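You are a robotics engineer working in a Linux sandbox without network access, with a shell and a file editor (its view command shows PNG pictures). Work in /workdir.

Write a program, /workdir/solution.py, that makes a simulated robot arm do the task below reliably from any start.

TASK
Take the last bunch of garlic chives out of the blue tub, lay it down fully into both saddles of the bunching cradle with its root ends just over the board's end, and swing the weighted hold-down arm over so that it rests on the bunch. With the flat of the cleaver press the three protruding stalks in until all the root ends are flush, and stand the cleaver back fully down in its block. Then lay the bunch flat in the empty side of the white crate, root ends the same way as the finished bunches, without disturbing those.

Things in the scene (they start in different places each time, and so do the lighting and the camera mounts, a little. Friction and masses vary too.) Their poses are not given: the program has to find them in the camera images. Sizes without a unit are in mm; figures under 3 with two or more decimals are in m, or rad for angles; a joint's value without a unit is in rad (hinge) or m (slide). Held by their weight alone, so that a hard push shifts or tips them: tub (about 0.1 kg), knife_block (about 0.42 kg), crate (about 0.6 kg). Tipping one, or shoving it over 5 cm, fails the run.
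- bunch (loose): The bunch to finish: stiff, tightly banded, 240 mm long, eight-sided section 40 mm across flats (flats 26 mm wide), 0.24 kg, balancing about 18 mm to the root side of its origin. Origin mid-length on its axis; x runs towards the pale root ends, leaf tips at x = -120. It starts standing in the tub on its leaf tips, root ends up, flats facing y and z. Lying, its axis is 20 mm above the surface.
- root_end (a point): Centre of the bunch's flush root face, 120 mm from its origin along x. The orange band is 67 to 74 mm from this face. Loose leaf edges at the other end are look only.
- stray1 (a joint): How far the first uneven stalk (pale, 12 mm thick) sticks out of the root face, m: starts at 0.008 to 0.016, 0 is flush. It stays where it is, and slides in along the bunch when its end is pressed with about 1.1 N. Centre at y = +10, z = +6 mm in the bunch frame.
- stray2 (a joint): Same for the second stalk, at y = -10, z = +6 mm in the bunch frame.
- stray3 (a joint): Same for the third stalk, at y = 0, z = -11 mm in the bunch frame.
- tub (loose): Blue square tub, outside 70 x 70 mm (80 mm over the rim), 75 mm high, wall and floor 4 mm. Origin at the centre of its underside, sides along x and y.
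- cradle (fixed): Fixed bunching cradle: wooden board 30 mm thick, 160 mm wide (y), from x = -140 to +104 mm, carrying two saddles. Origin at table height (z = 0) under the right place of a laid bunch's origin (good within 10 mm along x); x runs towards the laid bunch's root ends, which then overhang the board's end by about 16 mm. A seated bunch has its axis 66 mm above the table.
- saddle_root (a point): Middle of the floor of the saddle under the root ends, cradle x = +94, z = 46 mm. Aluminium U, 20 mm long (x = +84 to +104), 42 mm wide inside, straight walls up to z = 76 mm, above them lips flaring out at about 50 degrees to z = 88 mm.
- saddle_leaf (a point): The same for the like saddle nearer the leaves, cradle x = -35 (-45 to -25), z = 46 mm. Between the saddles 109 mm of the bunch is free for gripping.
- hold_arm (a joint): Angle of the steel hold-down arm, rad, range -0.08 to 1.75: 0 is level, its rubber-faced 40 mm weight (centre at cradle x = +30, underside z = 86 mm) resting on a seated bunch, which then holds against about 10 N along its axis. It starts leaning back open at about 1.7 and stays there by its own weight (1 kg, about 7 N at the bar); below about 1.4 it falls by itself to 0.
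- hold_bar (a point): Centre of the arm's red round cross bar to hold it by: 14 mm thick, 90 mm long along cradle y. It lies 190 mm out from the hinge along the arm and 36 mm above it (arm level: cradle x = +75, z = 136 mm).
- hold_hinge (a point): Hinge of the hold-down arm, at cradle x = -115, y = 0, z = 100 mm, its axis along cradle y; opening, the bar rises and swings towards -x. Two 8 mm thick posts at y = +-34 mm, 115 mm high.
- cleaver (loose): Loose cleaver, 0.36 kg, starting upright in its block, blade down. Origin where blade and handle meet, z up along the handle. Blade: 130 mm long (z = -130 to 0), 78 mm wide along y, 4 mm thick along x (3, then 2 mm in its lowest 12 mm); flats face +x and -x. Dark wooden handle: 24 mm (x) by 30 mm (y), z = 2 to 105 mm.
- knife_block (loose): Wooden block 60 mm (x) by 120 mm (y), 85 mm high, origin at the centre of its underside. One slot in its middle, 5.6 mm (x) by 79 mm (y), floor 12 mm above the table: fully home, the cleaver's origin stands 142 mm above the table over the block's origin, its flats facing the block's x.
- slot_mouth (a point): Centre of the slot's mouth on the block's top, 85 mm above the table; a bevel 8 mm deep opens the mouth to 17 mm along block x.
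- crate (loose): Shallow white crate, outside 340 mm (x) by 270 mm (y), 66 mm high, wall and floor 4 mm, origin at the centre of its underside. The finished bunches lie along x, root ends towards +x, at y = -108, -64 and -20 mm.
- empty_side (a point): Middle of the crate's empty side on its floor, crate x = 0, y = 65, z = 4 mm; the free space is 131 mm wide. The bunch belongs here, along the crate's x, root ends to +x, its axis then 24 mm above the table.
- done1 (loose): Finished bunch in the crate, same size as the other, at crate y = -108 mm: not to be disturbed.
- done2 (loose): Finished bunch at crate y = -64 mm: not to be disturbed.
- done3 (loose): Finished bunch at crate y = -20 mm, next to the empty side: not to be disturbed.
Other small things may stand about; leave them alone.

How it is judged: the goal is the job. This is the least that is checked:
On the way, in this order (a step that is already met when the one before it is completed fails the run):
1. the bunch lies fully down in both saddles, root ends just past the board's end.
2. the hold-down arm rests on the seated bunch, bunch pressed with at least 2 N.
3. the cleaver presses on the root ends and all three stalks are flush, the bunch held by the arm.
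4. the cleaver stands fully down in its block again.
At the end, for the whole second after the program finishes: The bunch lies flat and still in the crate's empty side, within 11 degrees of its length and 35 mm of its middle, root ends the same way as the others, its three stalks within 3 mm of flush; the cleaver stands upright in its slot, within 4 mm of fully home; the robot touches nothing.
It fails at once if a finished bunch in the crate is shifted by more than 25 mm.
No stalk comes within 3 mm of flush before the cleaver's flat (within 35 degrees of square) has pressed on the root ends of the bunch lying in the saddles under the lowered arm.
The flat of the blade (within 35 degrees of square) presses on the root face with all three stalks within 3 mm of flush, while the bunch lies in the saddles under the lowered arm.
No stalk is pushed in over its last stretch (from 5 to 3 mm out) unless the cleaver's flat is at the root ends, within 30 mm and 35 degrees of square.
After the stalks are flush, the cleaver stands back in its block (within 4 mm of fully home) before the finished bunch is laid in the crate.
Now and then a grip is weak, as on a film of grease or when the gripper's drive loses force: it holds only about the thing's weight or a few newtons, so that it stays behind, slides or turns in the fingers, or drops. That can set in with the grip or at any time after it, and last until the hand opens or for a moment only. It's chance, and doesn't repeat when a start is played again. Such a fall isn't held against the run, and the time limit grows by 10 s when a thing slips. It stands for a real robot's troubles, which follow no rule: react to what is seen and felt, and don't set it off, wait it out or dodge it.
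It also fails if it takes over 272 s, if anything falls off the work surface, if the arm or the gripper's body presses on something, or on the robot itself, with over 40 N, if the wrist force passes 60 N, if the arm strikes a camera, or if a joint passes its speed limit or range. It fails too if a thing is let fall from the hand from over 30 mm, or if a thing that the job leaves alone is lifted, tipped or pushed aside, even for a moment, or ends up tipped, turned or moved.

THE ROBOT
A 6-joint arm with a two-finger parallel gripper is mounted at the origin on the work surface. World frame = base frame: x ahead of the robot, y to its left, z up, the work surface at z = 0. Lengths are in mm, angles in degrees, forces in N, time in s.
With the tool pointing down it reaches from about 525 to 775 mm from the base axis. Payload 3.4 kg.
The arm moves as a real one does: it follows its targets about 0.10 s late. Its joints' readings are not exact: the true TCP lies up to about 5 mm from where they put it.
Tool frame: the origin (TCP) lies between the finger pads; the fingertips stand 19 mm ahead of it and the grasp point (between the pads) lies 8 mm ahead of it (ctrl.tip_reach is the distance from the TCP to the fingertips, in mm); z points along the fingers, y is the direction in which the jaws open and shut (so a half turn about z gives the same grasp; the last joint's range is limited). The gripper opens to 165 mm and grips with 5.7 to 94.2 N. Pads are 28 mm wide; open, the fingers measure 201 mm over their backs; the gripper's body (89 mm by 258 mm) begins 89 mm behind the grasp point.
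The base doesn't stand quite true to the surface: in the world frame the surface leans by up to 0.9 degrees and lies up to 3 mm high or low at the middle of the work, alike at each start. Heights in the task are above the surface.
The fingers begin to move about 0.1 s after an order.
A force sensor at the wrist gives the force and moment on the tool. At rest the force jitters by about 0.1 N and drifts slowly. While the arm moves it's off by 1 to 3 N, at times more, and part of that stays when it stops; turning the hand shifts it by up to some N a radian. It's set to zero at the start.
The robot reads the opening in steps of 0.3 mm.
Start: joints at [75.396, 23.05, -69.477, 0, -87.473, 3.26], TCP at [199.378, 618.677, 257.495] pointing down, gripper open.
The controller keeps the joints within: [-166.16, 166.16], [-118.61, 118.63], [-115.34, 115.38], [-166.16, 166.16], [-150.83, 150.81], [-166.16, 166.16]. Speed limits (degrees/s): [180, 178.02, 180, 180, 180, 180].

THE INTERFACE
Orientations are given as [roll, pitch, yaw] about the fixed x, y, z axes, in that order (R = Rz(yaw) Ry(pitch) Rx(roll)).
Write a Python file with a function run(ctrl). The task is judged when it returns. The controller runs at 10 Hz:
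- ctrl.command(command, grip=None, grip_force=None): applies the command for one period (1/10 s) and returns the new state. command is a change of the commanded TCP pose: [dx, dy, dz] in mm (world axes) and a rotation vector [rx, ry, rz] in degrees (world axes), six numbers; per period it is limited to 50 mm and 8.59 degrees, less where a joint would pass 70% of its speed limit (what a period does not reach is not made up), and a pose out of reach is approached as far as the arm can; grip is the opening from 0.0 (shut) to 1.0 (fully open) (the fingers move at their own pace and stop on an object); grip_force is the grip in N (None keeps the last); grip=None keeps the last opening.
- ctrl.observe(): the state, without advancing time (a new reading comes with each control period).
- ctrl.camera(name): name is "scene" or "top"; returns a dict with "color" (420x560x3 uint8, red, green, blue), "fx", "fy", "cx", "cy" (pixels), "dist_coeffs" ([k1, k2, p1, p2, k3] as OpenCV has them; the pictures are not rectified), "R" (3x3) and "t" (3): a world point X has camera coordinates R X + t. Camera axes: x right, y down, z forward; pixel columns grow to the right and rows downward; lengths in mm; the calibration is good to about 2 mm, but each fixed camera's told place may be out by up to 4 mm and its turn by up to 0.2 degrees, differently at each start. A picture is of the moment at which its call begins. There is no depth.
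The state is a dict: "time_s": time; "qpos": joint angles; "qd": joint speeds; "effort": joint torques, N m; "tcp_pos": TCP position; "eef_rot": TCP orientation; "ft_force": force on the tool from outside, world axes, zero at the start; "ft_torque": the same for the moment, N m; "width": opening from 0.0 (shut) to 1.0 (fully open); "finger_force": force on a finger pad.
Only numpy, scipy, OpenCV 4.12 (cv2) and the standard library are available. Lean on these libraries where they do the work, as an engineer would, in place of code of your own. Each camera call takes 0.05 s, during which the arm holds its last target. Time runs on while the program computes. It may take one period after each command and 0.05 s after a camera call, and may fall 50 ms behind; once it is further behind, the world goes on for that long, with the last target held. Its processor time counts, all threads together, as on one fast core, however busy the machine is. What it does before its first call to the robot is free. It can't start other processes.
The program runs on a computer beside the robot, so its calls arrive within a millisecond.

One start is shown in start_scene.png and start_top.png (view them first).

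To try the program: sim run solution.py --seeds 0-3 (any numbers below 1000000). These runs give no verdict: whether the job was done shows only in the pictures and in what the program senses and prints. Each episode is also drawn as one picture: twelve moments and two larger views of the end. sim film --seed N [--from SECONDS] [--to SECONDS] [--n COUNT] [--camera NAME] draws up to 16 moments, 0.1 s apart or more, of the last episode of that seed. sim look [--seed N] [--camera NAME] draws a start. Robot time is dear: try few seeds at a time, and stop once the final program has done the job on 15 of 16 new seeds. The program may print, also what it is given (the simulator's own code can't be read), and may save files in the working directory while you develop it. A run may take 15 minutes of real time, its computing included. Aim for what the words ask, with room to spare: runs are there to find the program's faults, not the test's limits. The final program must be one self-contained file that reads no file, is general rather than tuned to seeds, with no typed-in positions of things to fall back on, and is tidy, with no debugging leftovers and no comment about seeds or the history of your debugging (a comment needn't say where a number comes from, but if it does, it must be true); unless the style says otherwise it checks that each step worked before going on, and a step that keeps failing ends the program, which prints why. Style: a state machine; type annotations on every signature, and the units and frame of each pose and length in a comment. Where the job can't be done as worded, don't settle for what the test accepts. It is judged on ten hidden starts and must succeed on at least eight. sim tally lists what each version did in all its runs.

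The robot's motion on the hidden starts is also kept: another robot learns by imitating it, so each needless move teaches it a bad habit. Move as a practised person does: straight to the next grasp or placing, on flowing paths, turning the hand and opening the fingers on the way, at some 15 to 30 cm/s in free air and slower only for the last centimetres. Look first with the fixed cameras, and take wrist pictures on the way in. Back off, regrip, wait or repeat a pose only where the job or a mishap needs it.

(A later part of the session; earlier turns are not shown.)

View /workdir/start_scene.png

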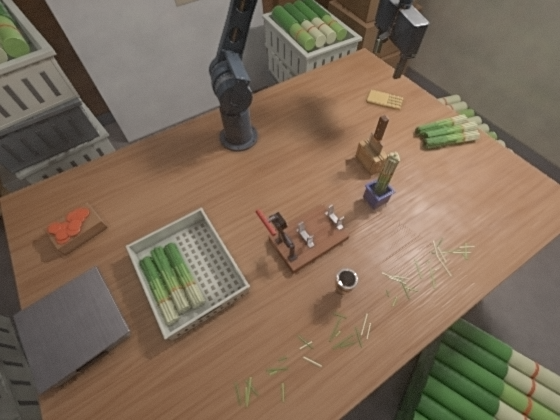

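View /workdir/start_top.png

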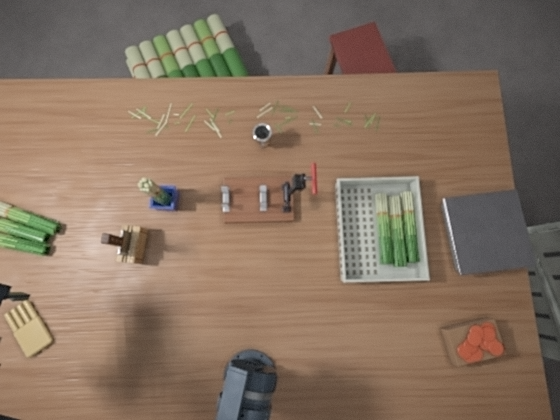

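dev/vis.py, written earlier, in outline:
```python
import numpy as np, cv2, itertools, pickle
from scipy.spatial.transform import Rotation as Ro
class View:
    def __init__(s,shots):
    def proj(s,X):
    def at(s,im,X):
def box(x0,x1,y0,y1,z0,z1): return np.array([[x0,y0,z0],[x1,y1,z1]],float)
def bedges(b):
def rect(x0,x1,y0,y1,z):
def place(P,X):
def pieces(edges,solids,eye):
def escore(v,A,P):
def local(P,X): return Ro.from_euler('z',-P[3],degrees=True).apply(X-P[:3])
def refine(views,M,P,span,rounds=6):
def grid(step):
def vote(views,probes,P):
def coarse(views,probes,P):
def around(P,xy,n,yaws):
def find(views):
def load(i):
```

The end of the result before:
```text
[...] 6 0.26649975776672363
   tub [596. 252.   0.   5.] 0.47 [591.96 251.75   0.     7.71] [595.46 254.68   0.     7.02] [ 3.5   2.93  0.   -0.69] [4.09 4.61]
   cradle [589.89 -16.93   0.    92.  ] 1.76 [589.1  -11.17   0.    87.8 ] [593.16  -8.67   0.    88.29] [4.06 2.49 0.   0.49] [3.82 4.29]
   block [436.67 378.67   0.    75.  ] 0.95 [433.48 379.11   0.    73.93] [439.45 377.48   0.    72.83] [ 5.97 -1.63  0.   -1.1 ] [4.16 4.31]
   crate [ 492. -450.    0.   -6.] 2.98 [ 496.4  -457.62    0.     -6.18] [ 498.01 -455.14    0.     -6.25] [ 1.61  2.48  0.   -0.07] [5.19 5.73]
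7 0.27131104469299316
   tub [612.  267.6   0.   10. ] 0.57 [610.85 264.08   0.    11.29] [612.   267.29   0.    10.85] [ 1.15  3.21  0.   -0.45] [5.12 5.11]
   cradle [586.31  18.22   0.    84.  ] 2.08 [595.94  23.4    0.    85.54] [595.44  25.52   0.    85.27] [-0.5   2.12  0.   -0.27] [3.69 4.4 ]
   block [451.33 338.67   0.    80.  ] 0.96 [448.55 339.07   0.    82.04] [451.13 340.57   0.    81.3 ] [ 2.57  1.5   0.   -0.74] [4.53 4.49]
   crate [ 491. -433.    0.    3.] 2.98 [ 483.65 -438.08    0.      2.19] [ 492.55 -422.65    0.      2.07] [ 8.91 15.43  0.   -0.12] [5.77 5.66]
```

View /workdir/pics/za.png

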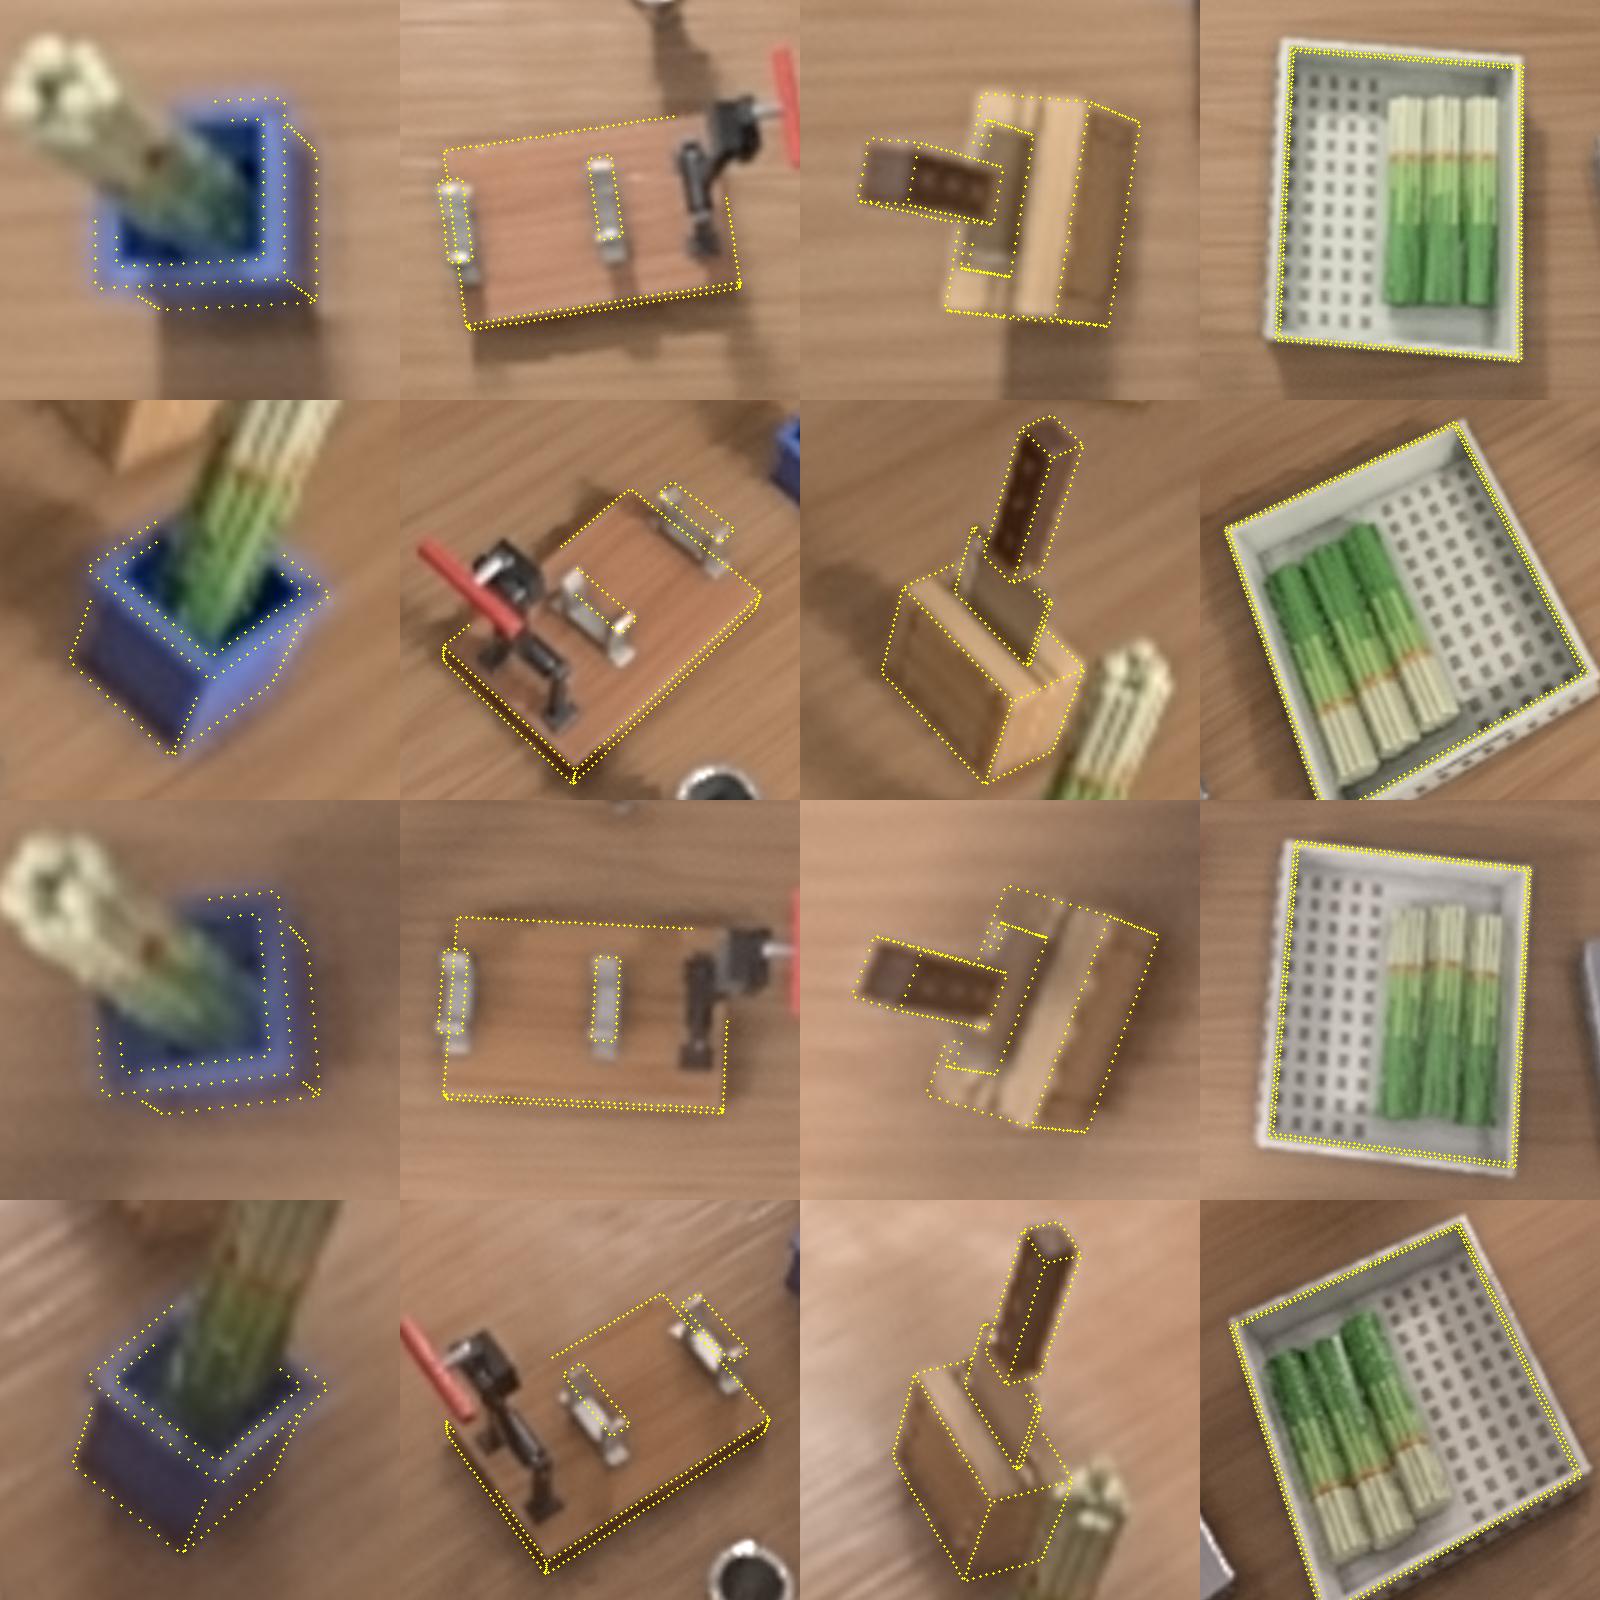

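```bash
cd /workdir; cat > dev/fitg.py <<'E'
import sys; sys.path.insert(0,'dev')
from vis import *
from scipy.optimize import minimize, differential_evolution
log,pics=pickle.load(open('/workdir/data/ident.pkl','rb'))
V=[]
for s,a,b in pics:
    R=Ro.from_euler('xyz',s['eef_rot'],degrees=True).as_matrix();p=s['tcp_pos']
    for j,c in enumerate((a,b)):
        c=dict(c); c['t']=c['R']@p+c['t']; c['R']=c['R']@R; v=View([c]); v.c0=v.c.copy(); v.w=s['width']*82.5; v.j=j; V.append(v)
def model(x,w):
    hx,hy,z0,z1,fw,ft=x
    B=[box(-hx,hx,-hy,hy,z1,z0),box(-fw,fw,w+1,w+ft,z0+15,19),box(-fw,fw,-w-ft,-w-1,z0+15,19)]
    return sum(map(bedges,B),[]),B+[box(-28,28,-28,28,-400,z1)]
Z=np.zeros(4)
def f(x,vs):
    t=0
    for v in vs:
        v.c=v.c0+x[6+2*v.j:8+2*v.j]; t+=escore(v,pieces(*model(x[:6],v.w),v.eye),Z)[0]
    return -t/len(vs)
vs=[v for i,v in enumerate(V) if i>=2 and (v.j==0 or i//2 in (3,6))]
r=differential_evolution(f,[(18,32),(115,135),(-100,-75),(-215,-170),(11,16),(13,20)]+[(-2.5,2.5)]*4,args=(vs,),popsize=6,maxiter=70,seed=0,tol=1e-3,polish=False)
print(r.x,r.fun); f(r.x,V)
ims=[draw(v,model(r.x[:6],v.w),Z,66.67,3,(0,0,-90)) for v in V[2:]]
cv2.imwrite('/workdir/pics/za.png',np.vstack([np.hstack(ims[i:i+4]) for i in range(0,16,4)]))
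# cradle close-ups
rows=[]
for i in (0,1,3):
    vs=load(i);P=find(vs)['cradle'][0]
    rows.append(np.hstack([draw(v,([(np.zeros(3),np.ones(3))],[]),refine([v],CR,P,[8,8,0,4])[0],58,7,(-30,0,90))[130:680] for v in vs]))
cv2.imwrite('/workdir/pics/zb.png',np.vstack(rows))
E
time python3 dev/fitg.py
```

View /workdir/pics/za.png

View /workdir/pics/zb.png

```text
[  25.29  126.53  -97.09 -202.04   12.48   17.75    1.03   -1.92   -1.98   -1.39] -5.924853324890137

real	0m20.670s
user	0m20.936s
sys	0m0.426s
```

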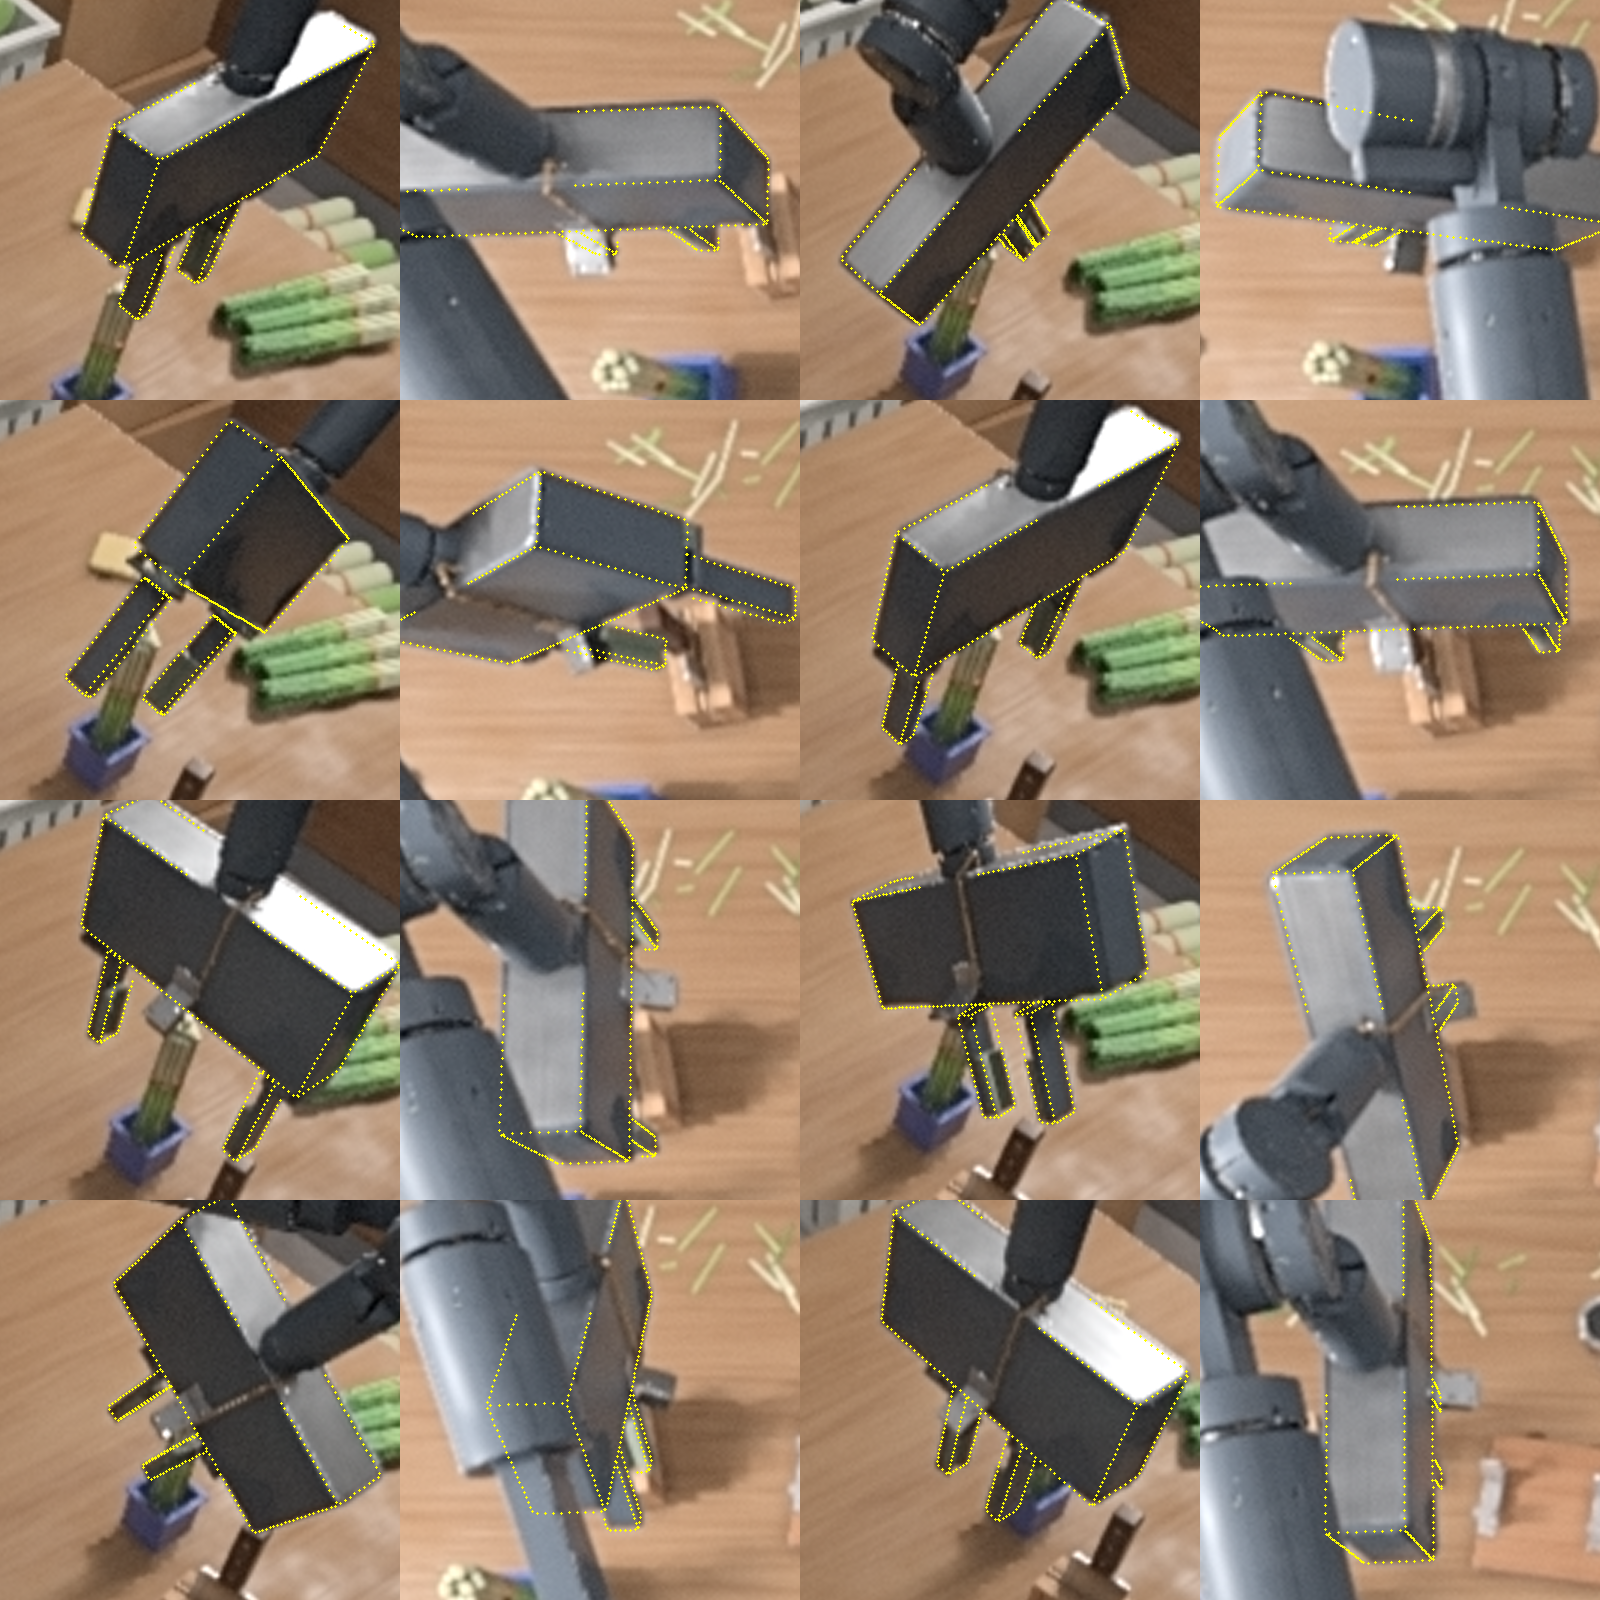

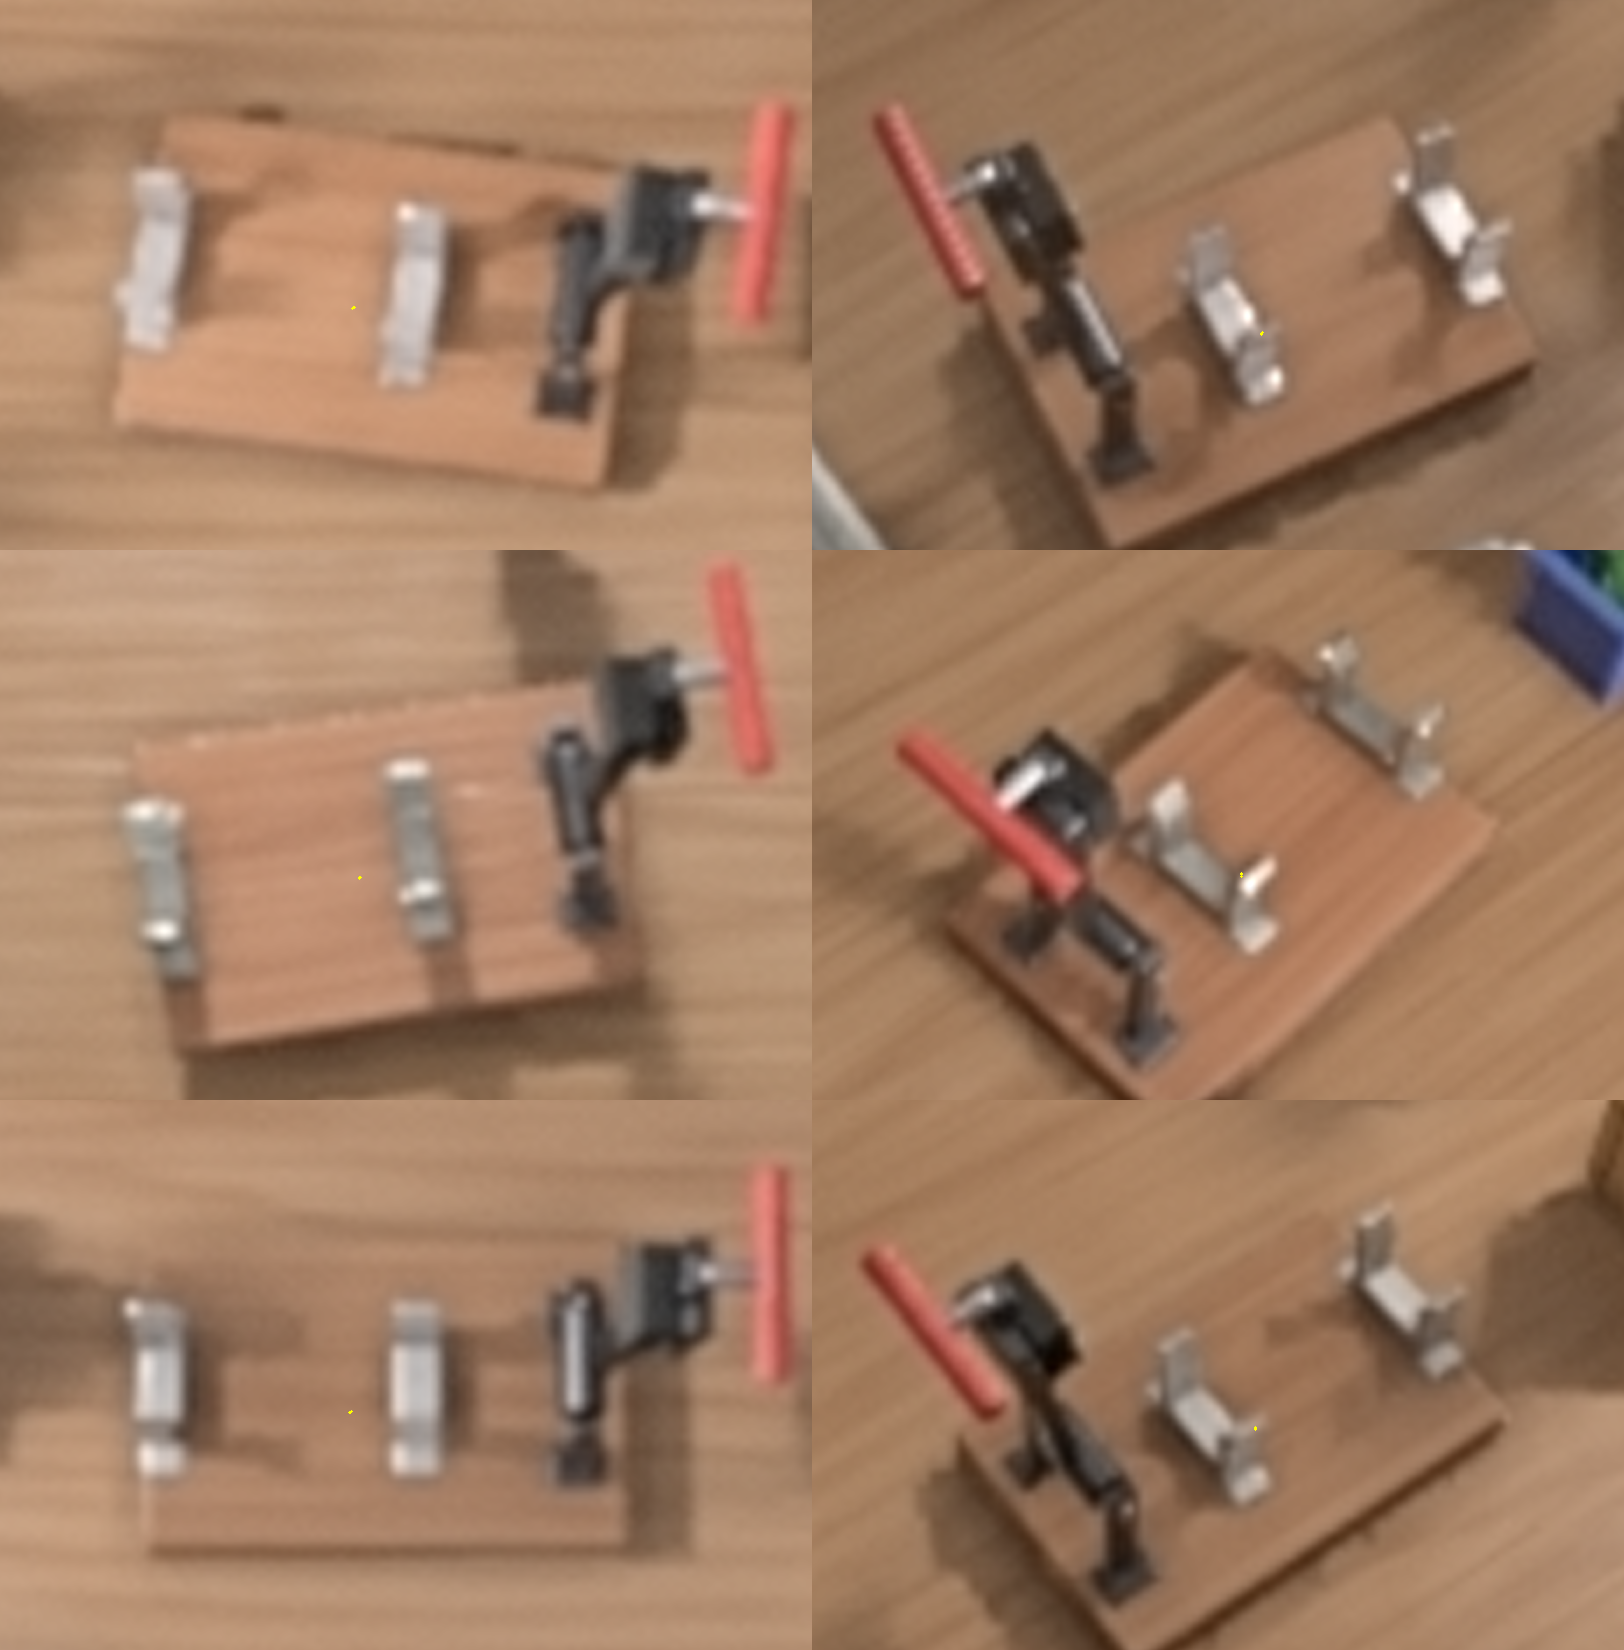

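```bash
cd /workdir; cat > dev/core.py <<'E'
from __future__ import annotations

import itertools
from dataclasses import dataclass, field
from enum import Enum, auto
from typing import Any, Callable, Iterable, NamedTuple, Sequence

import cv2
import numpy as np
from scipy.optimize import differential_evolution
from scipy.spatial.transform import Rotation

Array = np.ndarray
Pose = np.ndarray  # 4x4 rigid transform (or a stack of them), translation in mm
Vector = Sequence[float] | np.ndarray


# ---------------------------------------------------------------- geometry

def make_pose(position: Vector = (0, 0, 0), turn: Vector = (0, 0, 0)) -> Pose:
    """Pose from a position (mm) and a rotation vector (degrees); either may be a stack."""
    position, turn = np.broadcast_arrays(np.asarray(position, float), np.asarray(turn, float))
    pose = np.zeros(position.shape[:-1] + (4, 4))
    pose[..., :3, :3] = Rotation.from_rotvec(turn.copy(), degrees=True).as_matrix()
    pose[..., :3, 3], pose[..., 3, 3] = position, 1
    return pose


def frame(position: Vector, y_axis: Vector, z_axis: Vector) -> Pose:
    """Pose at a position (mm) with the given z axis and the y axis nearest to the given one."""
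    pose = make_pose(position)
    x_axis = unit(np.cross(y_axis, z_axis))
    pose[:3, :3] = np.column_stack([x_axis, np.cross(unit(z_axis), x_axis), unit(z_axis)])
    return pose


def unit(vector: Vector) -> Array:
    return np.asarray(vector, float) / np.linalg.norm(vector, axis=-1, keepdims=True)


def inverse(pose: Pose) -> Pose:
    return np.linalg.inv(pose)


def transform(pose: Pose, points: Vector) -> Array:
    """Points (n x 3, mm) of the pose's frame in its parent frame, for one pose or a stack."""
    return np.asarray(points, float) @ np.swapaxes(pose[..., :3, :3], -1, -2) + pose[..., None, :3, 3]


def shifted(pose: Pose, offset: Vector) -> Pose:
    """The pose moved by an offset in its parent frame (mm)."""
    return make_pose(offset) @ pose


def difference(start: Pose, end: Pose) -> tuple[Array, Array]:
    """Move (mm) and rotation vector (degrees) from start to end, in their parent's axes."""
    turn = Rotation.from_matrix(end[..., :3, :3] @ np.swapaxes(start[..., :3, :3], -1, -2))
    return end[..., :3, 3] - start[..., :3, 3], turn.as_rotvec(degrees=True)


def between(start: Pose, end: Pose, share: float | Array) -> Pose:
    """Poses at the given shares of the straight way from start to end."""
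    move, turn = difference(start, end)
    share = np.asarray(share)[..., None]
    pose = make_pose(turn=turn * share) @ start
    pose[..., :3, 3] = start[..., :3, 3] + move * share
    return pose


def distance(start: Pose, end: Pose) -> Array:
    """Length of the way between poses (mm), a degree of turn counting as TURN_LENGTH."""
    move, turn = difference(start, end)
    return np.hypot(np.linalg.norm(move, axis=-1), TURN_LENGTH * np.linalg.norm(turn, axis=-1))


# ---------------------------------------------------------------- the robot

PERIOD = 0.1  # s
START_JOINTS = np.array([75.396, 23.05, -69.477, 0, -87.473, 3.26])  # degrees
JOINT_LIMITS = np.array([166.16, 118.6, 115.3, 166.16, 150.8, 166.16])  # degrees, either way
# Link lengths, mm: shoulder height, sideways offset of the arm's plane, upper arm, forearm,
# sideways offset at the wrist, and wrist to TCP.
SHOULDER, SIDE, UPPER_ARM, FOREARM, WRIST_SIDE, HAND = 274.63, 13.5, 382.77, 499.58, -50.44, 347.32
FULL_OPENING = 165.0  # mm
TURN_LENGTH = 3.6  # mm of path that one degree of turn counts as
FAST, CAREFUL = 280.0, 90.0  # mm/s, in free air and close to things
ACCELERATION = 600.0  # mm/s^2
JOINT_SPEED = 95.0  # degrees/s
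X, Y, Z = np.eye(3)


def link_poses(joints: Array) -> list[Pose]:
    """World poses (mm) of the six links and then the TCP, for joint angles in degrees."""
    offsets = [0 * Z, SHOULDER * Z + SIDE * Y, UPPER_ARM * Z, FOREARM * Z, WRIST_SIDE * Y, HAND * Z]
    poses = [np.eye(4)]
    for index, (offset, axis) in enumerate(zip(offsets, (Z, Y, -Y, Z, -Y, Z))):
        poses.append(poses[-1] @ make_pose(offset, joints[..., index, None] * axis))
    return poses[1:] + [poses[-1] @ make_pose(turn=180 * Z)]


def solve_joints(tcp: Pose) -> Array:
    """Joint angles (degrees, elbow up) for world TCP poses; NaN where out of reach."""
    wrist, tool = tcp[..., :3, 3] - HAND * tcp[..., :3, 2], tcp[..., :3, 2]
    wrist_axis = unit(np.cross(Z, wrist))
    for _ in range(6):
        x, y, z = np.moveaxis(wrist - WRIST_SIDE * wrist_axis - SHOULDER * Z, -1, 0)
        out = np.sqrt(np.maximum(x * x + y * y - SIDE ** 2, 1))
        cosine = (out * out + z * z - UPPER_ARM ** 2 - FOREARM ** 2) / (2 * UPPER_ARM * FOREARM)
        bend = np.arccos(np.clip(cosine, -1, 1))
        q1 = np.arctan2(y, x) - np.arctan2(SIDE, out)
        q2 = np.arctan2(out, z) - np.arctan2(FOREARM * np.sin(bend), UPPER_ARM + FOREARM * np.cos(bend))
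        forearm = Rotation.from_euler("ZY", np.stack([q1, q2 + bend], -1)).as_matrix()
        wrist_axis = unit(np.cross(forearm[..., 2], tool))
    hand = np.swapaxes(forearm, -1, -2) @ tcp[..., :3, :3] * [-1, -1, 1]
    q4, q5, q6 = np.moveaxis(Rotation.from_matrix(hand).as_euler("ZYZ"), -1, 0)
    joints = np.degrees(np.stack([q1, q2, -bend, q4, -q5, q6], -1))
    return np.where(cosine[..., None] < 0.97, joints, np.nan)


class Leg(NamedTuple):
    """One stretch of a path."""
    goal: Pose  # TCP, world frame, mm
    speed: float = FAST  # mm/s
    rounding: float = 60.0  # mm before and after the goal over which the corner is cut


def trace(start: Pose, legs: Sequence[Leg], spacing: float) -> tuple[Pose, Array]:
    """World TCP poses about `spacing` mm apart along rounded legs, and the speed limit at each."""
    corners = [start] + [leg.goal for leg in legs]
    lengths = [max(float(distance(a, b)), 1e-6) for a, b in itertools.pairwise(corners)]
    poses, speeds, entry, used = [start[None]], [[legs[0].speed]], start, 0.0
    for index, leg in enumerate(legs):
        last = index == len(legs) - 1
        room = lengths[index] - used
        used = 0.0 if last else min(leg.rounding, room, 0.55 * lengths[index + 1])
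        leave = between(leg.goal, corners[index], used / lengths[index])
        share = np.linspace(0, 1, int((room - used) / spacing) + 3)[1:]
        poses.append(between(entry, leave, share))
        speeds.append(np.full(len(share), leg.speed))
        entry = leg.goal if last else between(leg.goal, corners[index + 2], used / lengths[index + 1])
        if used:
            share = np.linspace(0, 1, int(2 * used / spacing) + 3)[1:]
            poses.append(between(between(leave, leg.goal, share), between(leg.goal, entry, share), share))
            speeds.append(leg.speed + (legs[index + 1].speed - leg.speed) * share)
    poses, speeds = np.concatenate(poses), np.concatenate(speeds)
    moved = np.r_[True, distance(poses[:-1], poses[1:]) > 1e-3]
    return poses[moved], speeds[moved]


def schedule(start: Pose, legs: Sequence[Leg], first_speed: float, last_speed: float) -> Pose:
    """World TCP poses, one per control period, that follow the legs smoothly; speeds in mm/s."""
    poses, limit = trace(start, legs, 4.0)
    if len(poses) < 3:
        return poses[-1:]
    joints = solve_joints(poses)
    if not reachable(joints):
        raise Abort("a move lies outside the arm's reach")
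    steps = distance(poses[:-1], poses[1:])
    joint_rate = np.abs(np.diff(joints, axis=0)).max(axis=1) / steps
    heading = np.diff(poses[:, :3, 3], axis=0) / steps[:, None]
    bend = np.linalg.norm(np.diff(heading, axis=0), axis=1) / steps[1:]
    limit[1:] = np.minimum(limit[1:], JOINT_SPEED / (joint_rate + 1e-9))
    limit[1:-1] = np.minimum(limit[1:-1], np.sqrt(1.5 * ACCELERATION / (bend + 1e-9)))
    limit[0], limit[-1] = first_speed, last_speed
    along = np.r_[0, np.cumsum(steps)]
    speed = np.sqrt((limit ** 2 + 2 * ACCELERATION * np.abs(along[:, None] - along)).min(axis=1))
    times = np.r_[0, np.cumsum(2 * steps / (speed[1:] + speed[:-1]))]
    ticks = np.linspace(0, times[-1], int(np.ceil(times[-1] / PERIOD)) + 1)[1:]
    place = np.interp(ticks, times, np.arange(len(poses)))
    index = np.minimum(place.astype(int), len(poses) - 2)
    return between(poses[index], poses[index + 1], place - index)


def reachable(joints: Array, margin: float = 0.5) -> bool:
    """Whether a run of joint angles (degrees) is continuous and inside the limits by the margin."""
    return bool((np.abs(joints) < JOINT_LIMITS - margin).all() and (np.abs(np.diff(joints, axis=0)) < 90).all())


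class Abort(Exception):
    """The job cannot go on."""
E
cat > dev/touch_body.py <<'E'
import pickle,sys,os
sys.path.insert(0,'/workdir/dev')
VIS={'__name__':'v'}; exec(open('/workdir/dev/vis.py').read(),VIS)
def run(ctrl):
    sh=[[ctrl.camera(n)] for n in('top','scene')]
    vs=[VIS['View'](s) for s in sh]; o=VIS['find'](vs)
    cr=VIS['refine'](vs,VIS['CR'],o['cradle'][0],[8,8,0,4])[0]; ct=o['crate'][0]
    G=[link_poses(START_JOINTS)[-1]]; rec=[]
    def step(T):
        m,t=difference(G[0],T); G[0]=T; return ctrl.command(np.r_[m,t],grip=0.05)
    def go(legs,e=0):
        for T in schedule(G[0],legs,0,e): s=step(T)
        return s
    pts=[(330,480,0,90),(735,170,0,90),(*VIS['place'](cr,np.array([[25.,0,30]]))[0,0],90),(*VIS['place'](ct,np.array([[40.,65,4]]))[0,0],0),(250,-520,0,-20)]
    for x,y,z,yaw in pts:
        T=make_pose([x,y,z+19],[0,0,yaw])@make_pose(turn=[180,0,0])
        up=G[0].copy(); up[2,3]=350; ab=T.copy(); ab[2,3]=350
        go([Leg(up,rounding=20),Leg(ab,rounding=20),Leg(shifted(T,16*Z))])
        for _ in range(4): s=step(G[0])
        f0=s['ft_force']; pic=(s,ctrl.camera('top'),ctrl.camera('scene')); tr=[]
        for k in range(35):
            s=step(shifted(G[0],-1*Z)); tr.append((G[0][2,3]-19-z,s['tcp_pos'][2]-19-z,(s['ft_force']-f0)[2]))
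            if tr[-1][2]>3: break
        for k in range(6):
            s=step(G[0]); tr.append((G[0][2,3]-19-z,s['tcp_pos'][2]-19-z,(s['ft_force']-f0)[2]))
        print(round(x),round(y),np.round(tr[-9:],1).tolist()); rec.append((pic,tr,(x,y,z)))
    n=len([f for f in os.listdir('/workdir/data') if f.startswith('touch')])
    pickle.dump((sh,rec),open('/workdir/data/touch%d.pkl'%n,'wb'))
E
cat dev/core.py dev/touch_body.py > dev/touch.py
python3 - <<'E'
import sys; sys.path.insert(0,'/workdir/dev')
from core import *
import pickle,time
log,_=pickle.load(open('/workdir/data/ident.pkl','rb'))
Q=np.array([s['qpos'] for _,_,s in log]);T=link_poses(Q)[-1]
print(np.abs(T[:,:3,3]-[s['tcp_pos'] for _,_,s in log]).max(), np.abs(solve_joints(T)-Q).max(), link_poses(START_JOINTS)[-1])
t=time.time();S=schedule(T[0],[Leg(T[20]),Leg(T[40]),Leg(T[90])],0,0);print(time.time()-t,distance(S[:-1],S[1:]).round(0))
E
for s in 0 1; do sim run dev/touch.py --seeds $s; done
```

```text
4.547473508864641e-13 5.879566273847558e-07 [[ 3.06758653e-01  9.51787334e-01  1.03787551e-16  1.99373744e+02]
 [ 9.51787334e-01 -3.06758653e-01  3.77979544e-16  6.18680886e+02]
 [ 3.51921749e-16 -2.00451857e-17 -1.00000000e+00  2.57494424e+02]
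 [ 0.00000000e+00  0.00000000e+00  0.00000000e+00  1.00000000e+00]]
0.004141807556152344 [ 8. 14. 20. 26. 27. 27. 27. 27. 27. 27. 27. 27. 27. 27. 27. 27. 27. 27.
 27. 27. 27. 27. 27. 27. 27. 26. 20. 14.  8.  3.]
seed 0: ran (35.83 s, 0.43 s of it while the program computed)
  peaks (forces smoothed over 0.04 s; joint_speed as a share of its limit): {'wrist_N': 13.08, 'joint_speed': 0.35}
  printed:
    330 480 [[-1.0, -0.1, 0.8], [-2.0, -1.1, 0.2], [-3.0, -1.6, 12.6], [-3.0, -1.5, 12.4], [-3.0, -1.5, 12.4], [-3.0, -1.5, 12.5], [-3.0, -1.6, 12.3], [-3.0, -1.6, 12.4], [-3.0, -1.6, 12.5]]
    735 170 [[5.0, 5.9, 0.3], [4.0, 5.0, -0.1], [3.0, 4.0, 5.7], [3.0, 4.0, 6.6], [3.0, 3.9, 6.6], [3.0, 4.0, 6.8], [3.0, 3.9, 6.8], [3.0, 3.9, 6.7], [3.0, 3.9, 6.8]]
    601 11 [[3.0, 4.0, -0.1], [2.0, 2.9, -0.0], [1.0, 2.8, 10.1], [1.0, 2.8, 10.0], [1.0, 2.8, 11.7], [1.0, 2.8, 11.8], [1.0, 2.8, 11.9], [1.0, 2.8, 11.8], [1.0, 2.8, 11.9]]
    520 -333 [[4.0, 4.9, -0.1], [3.0, 4.0, -0.0], [2.0, 3.3, 10.1], [2.0, 3.3, 10.5], [2.0, 3.3, 10.3], [2.0, 3.3, 10.2], [2.0, 3.3, 10.2], [2.0, 3.3, 10.3], [2.0, 3.3, 10.3]]
    250 -520 [[2.0, 2.9, -0.1], [1.0, 1.9, 0.0], [0.0, 1.3, 11.9], [0.0, 1.4, 12.2], [0.0, 1.3, 12.2], [0.0, 1.4, 12.2], [0.0, 1.3, 12.2], [0.0, 1.3, 12.3], [0.0, 1.4, 12.3]]
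seed 0 drawn, picture: /workdir/pics/film_12_0.png
1 run
seed 1: ran (36.01 s, 0.41 s of it while the program computed)
  peaks (forces smoothed over 0.04 s; joint_speed as a share of its limit): {'wrist_N': 12.56, 'joint_speed': 0.39}
  printed:
    330 480 [[-1.0, -0.1, -0.2], [-2.0, -1.1, 0.0], [-3.0, -1.5, 12.3], [-3.0, -1.5, 12.1], [-3.0, -1.6, 12.2], [-3.0, -1.5, 12.2], [-3.0, -1.6, 12.2], [-3.0, -1.6, 12.1], [-3.0, -1.6, 12.2]]
    735 170 [[5.0, 6.0, 0.3], [4.0, 5.0, 0.5], [3.0, 3.9, 5.8], [3.0, 3.9, 6.6], [3.0, 4.0, 6.9], [3.0, 3.9, 6.8], [3.0, 3.9, 6.8], [3.0, 3.9, 6.7], [3.0, 3.9, 6.8]]
    588 53 [[3.0, 3.9, 0.0], [2.0, 2.9, 0.1], [1.0, 2.5, 10.3], [1.0, 2.5, 10.3], [1.0, 2.5, 10.3], [1.0, 2.5, 10.2], [1.0, 2.5, 10.2], [1.0, 2.5, 10.2], [1.0, 2.6, 10.2]]
    548 -366 [[4.0, 4.9, 0.3], [3.0, 3.9, 0.3], [2.0, 3.8, 9.2], [2.0, 3.8, 9.1], [2.0, 3.8, 9.0], [2.0, 3.8, 9.0], [2.0, 3.8, 9.2], [2.0, 3.8, 9.2], [2.0, 3.8, 9.1]]
    250 -520 [[2.0, 2.9, 0.0], [1.0, 1.9, -0.2], [0.0, 1.4, 11.7], [0.0, 1.4, 12.1], [0.0, 1.4, 12.0], [0.0, 1.4, 12.1], [0.0, 1.4, 12.1], [0.0, 1.4, 12.1], [0.0, 1.3, 12.1]]
seed 1 drawn, picture: /workdir/pics/film_13_1.png
1 run
```

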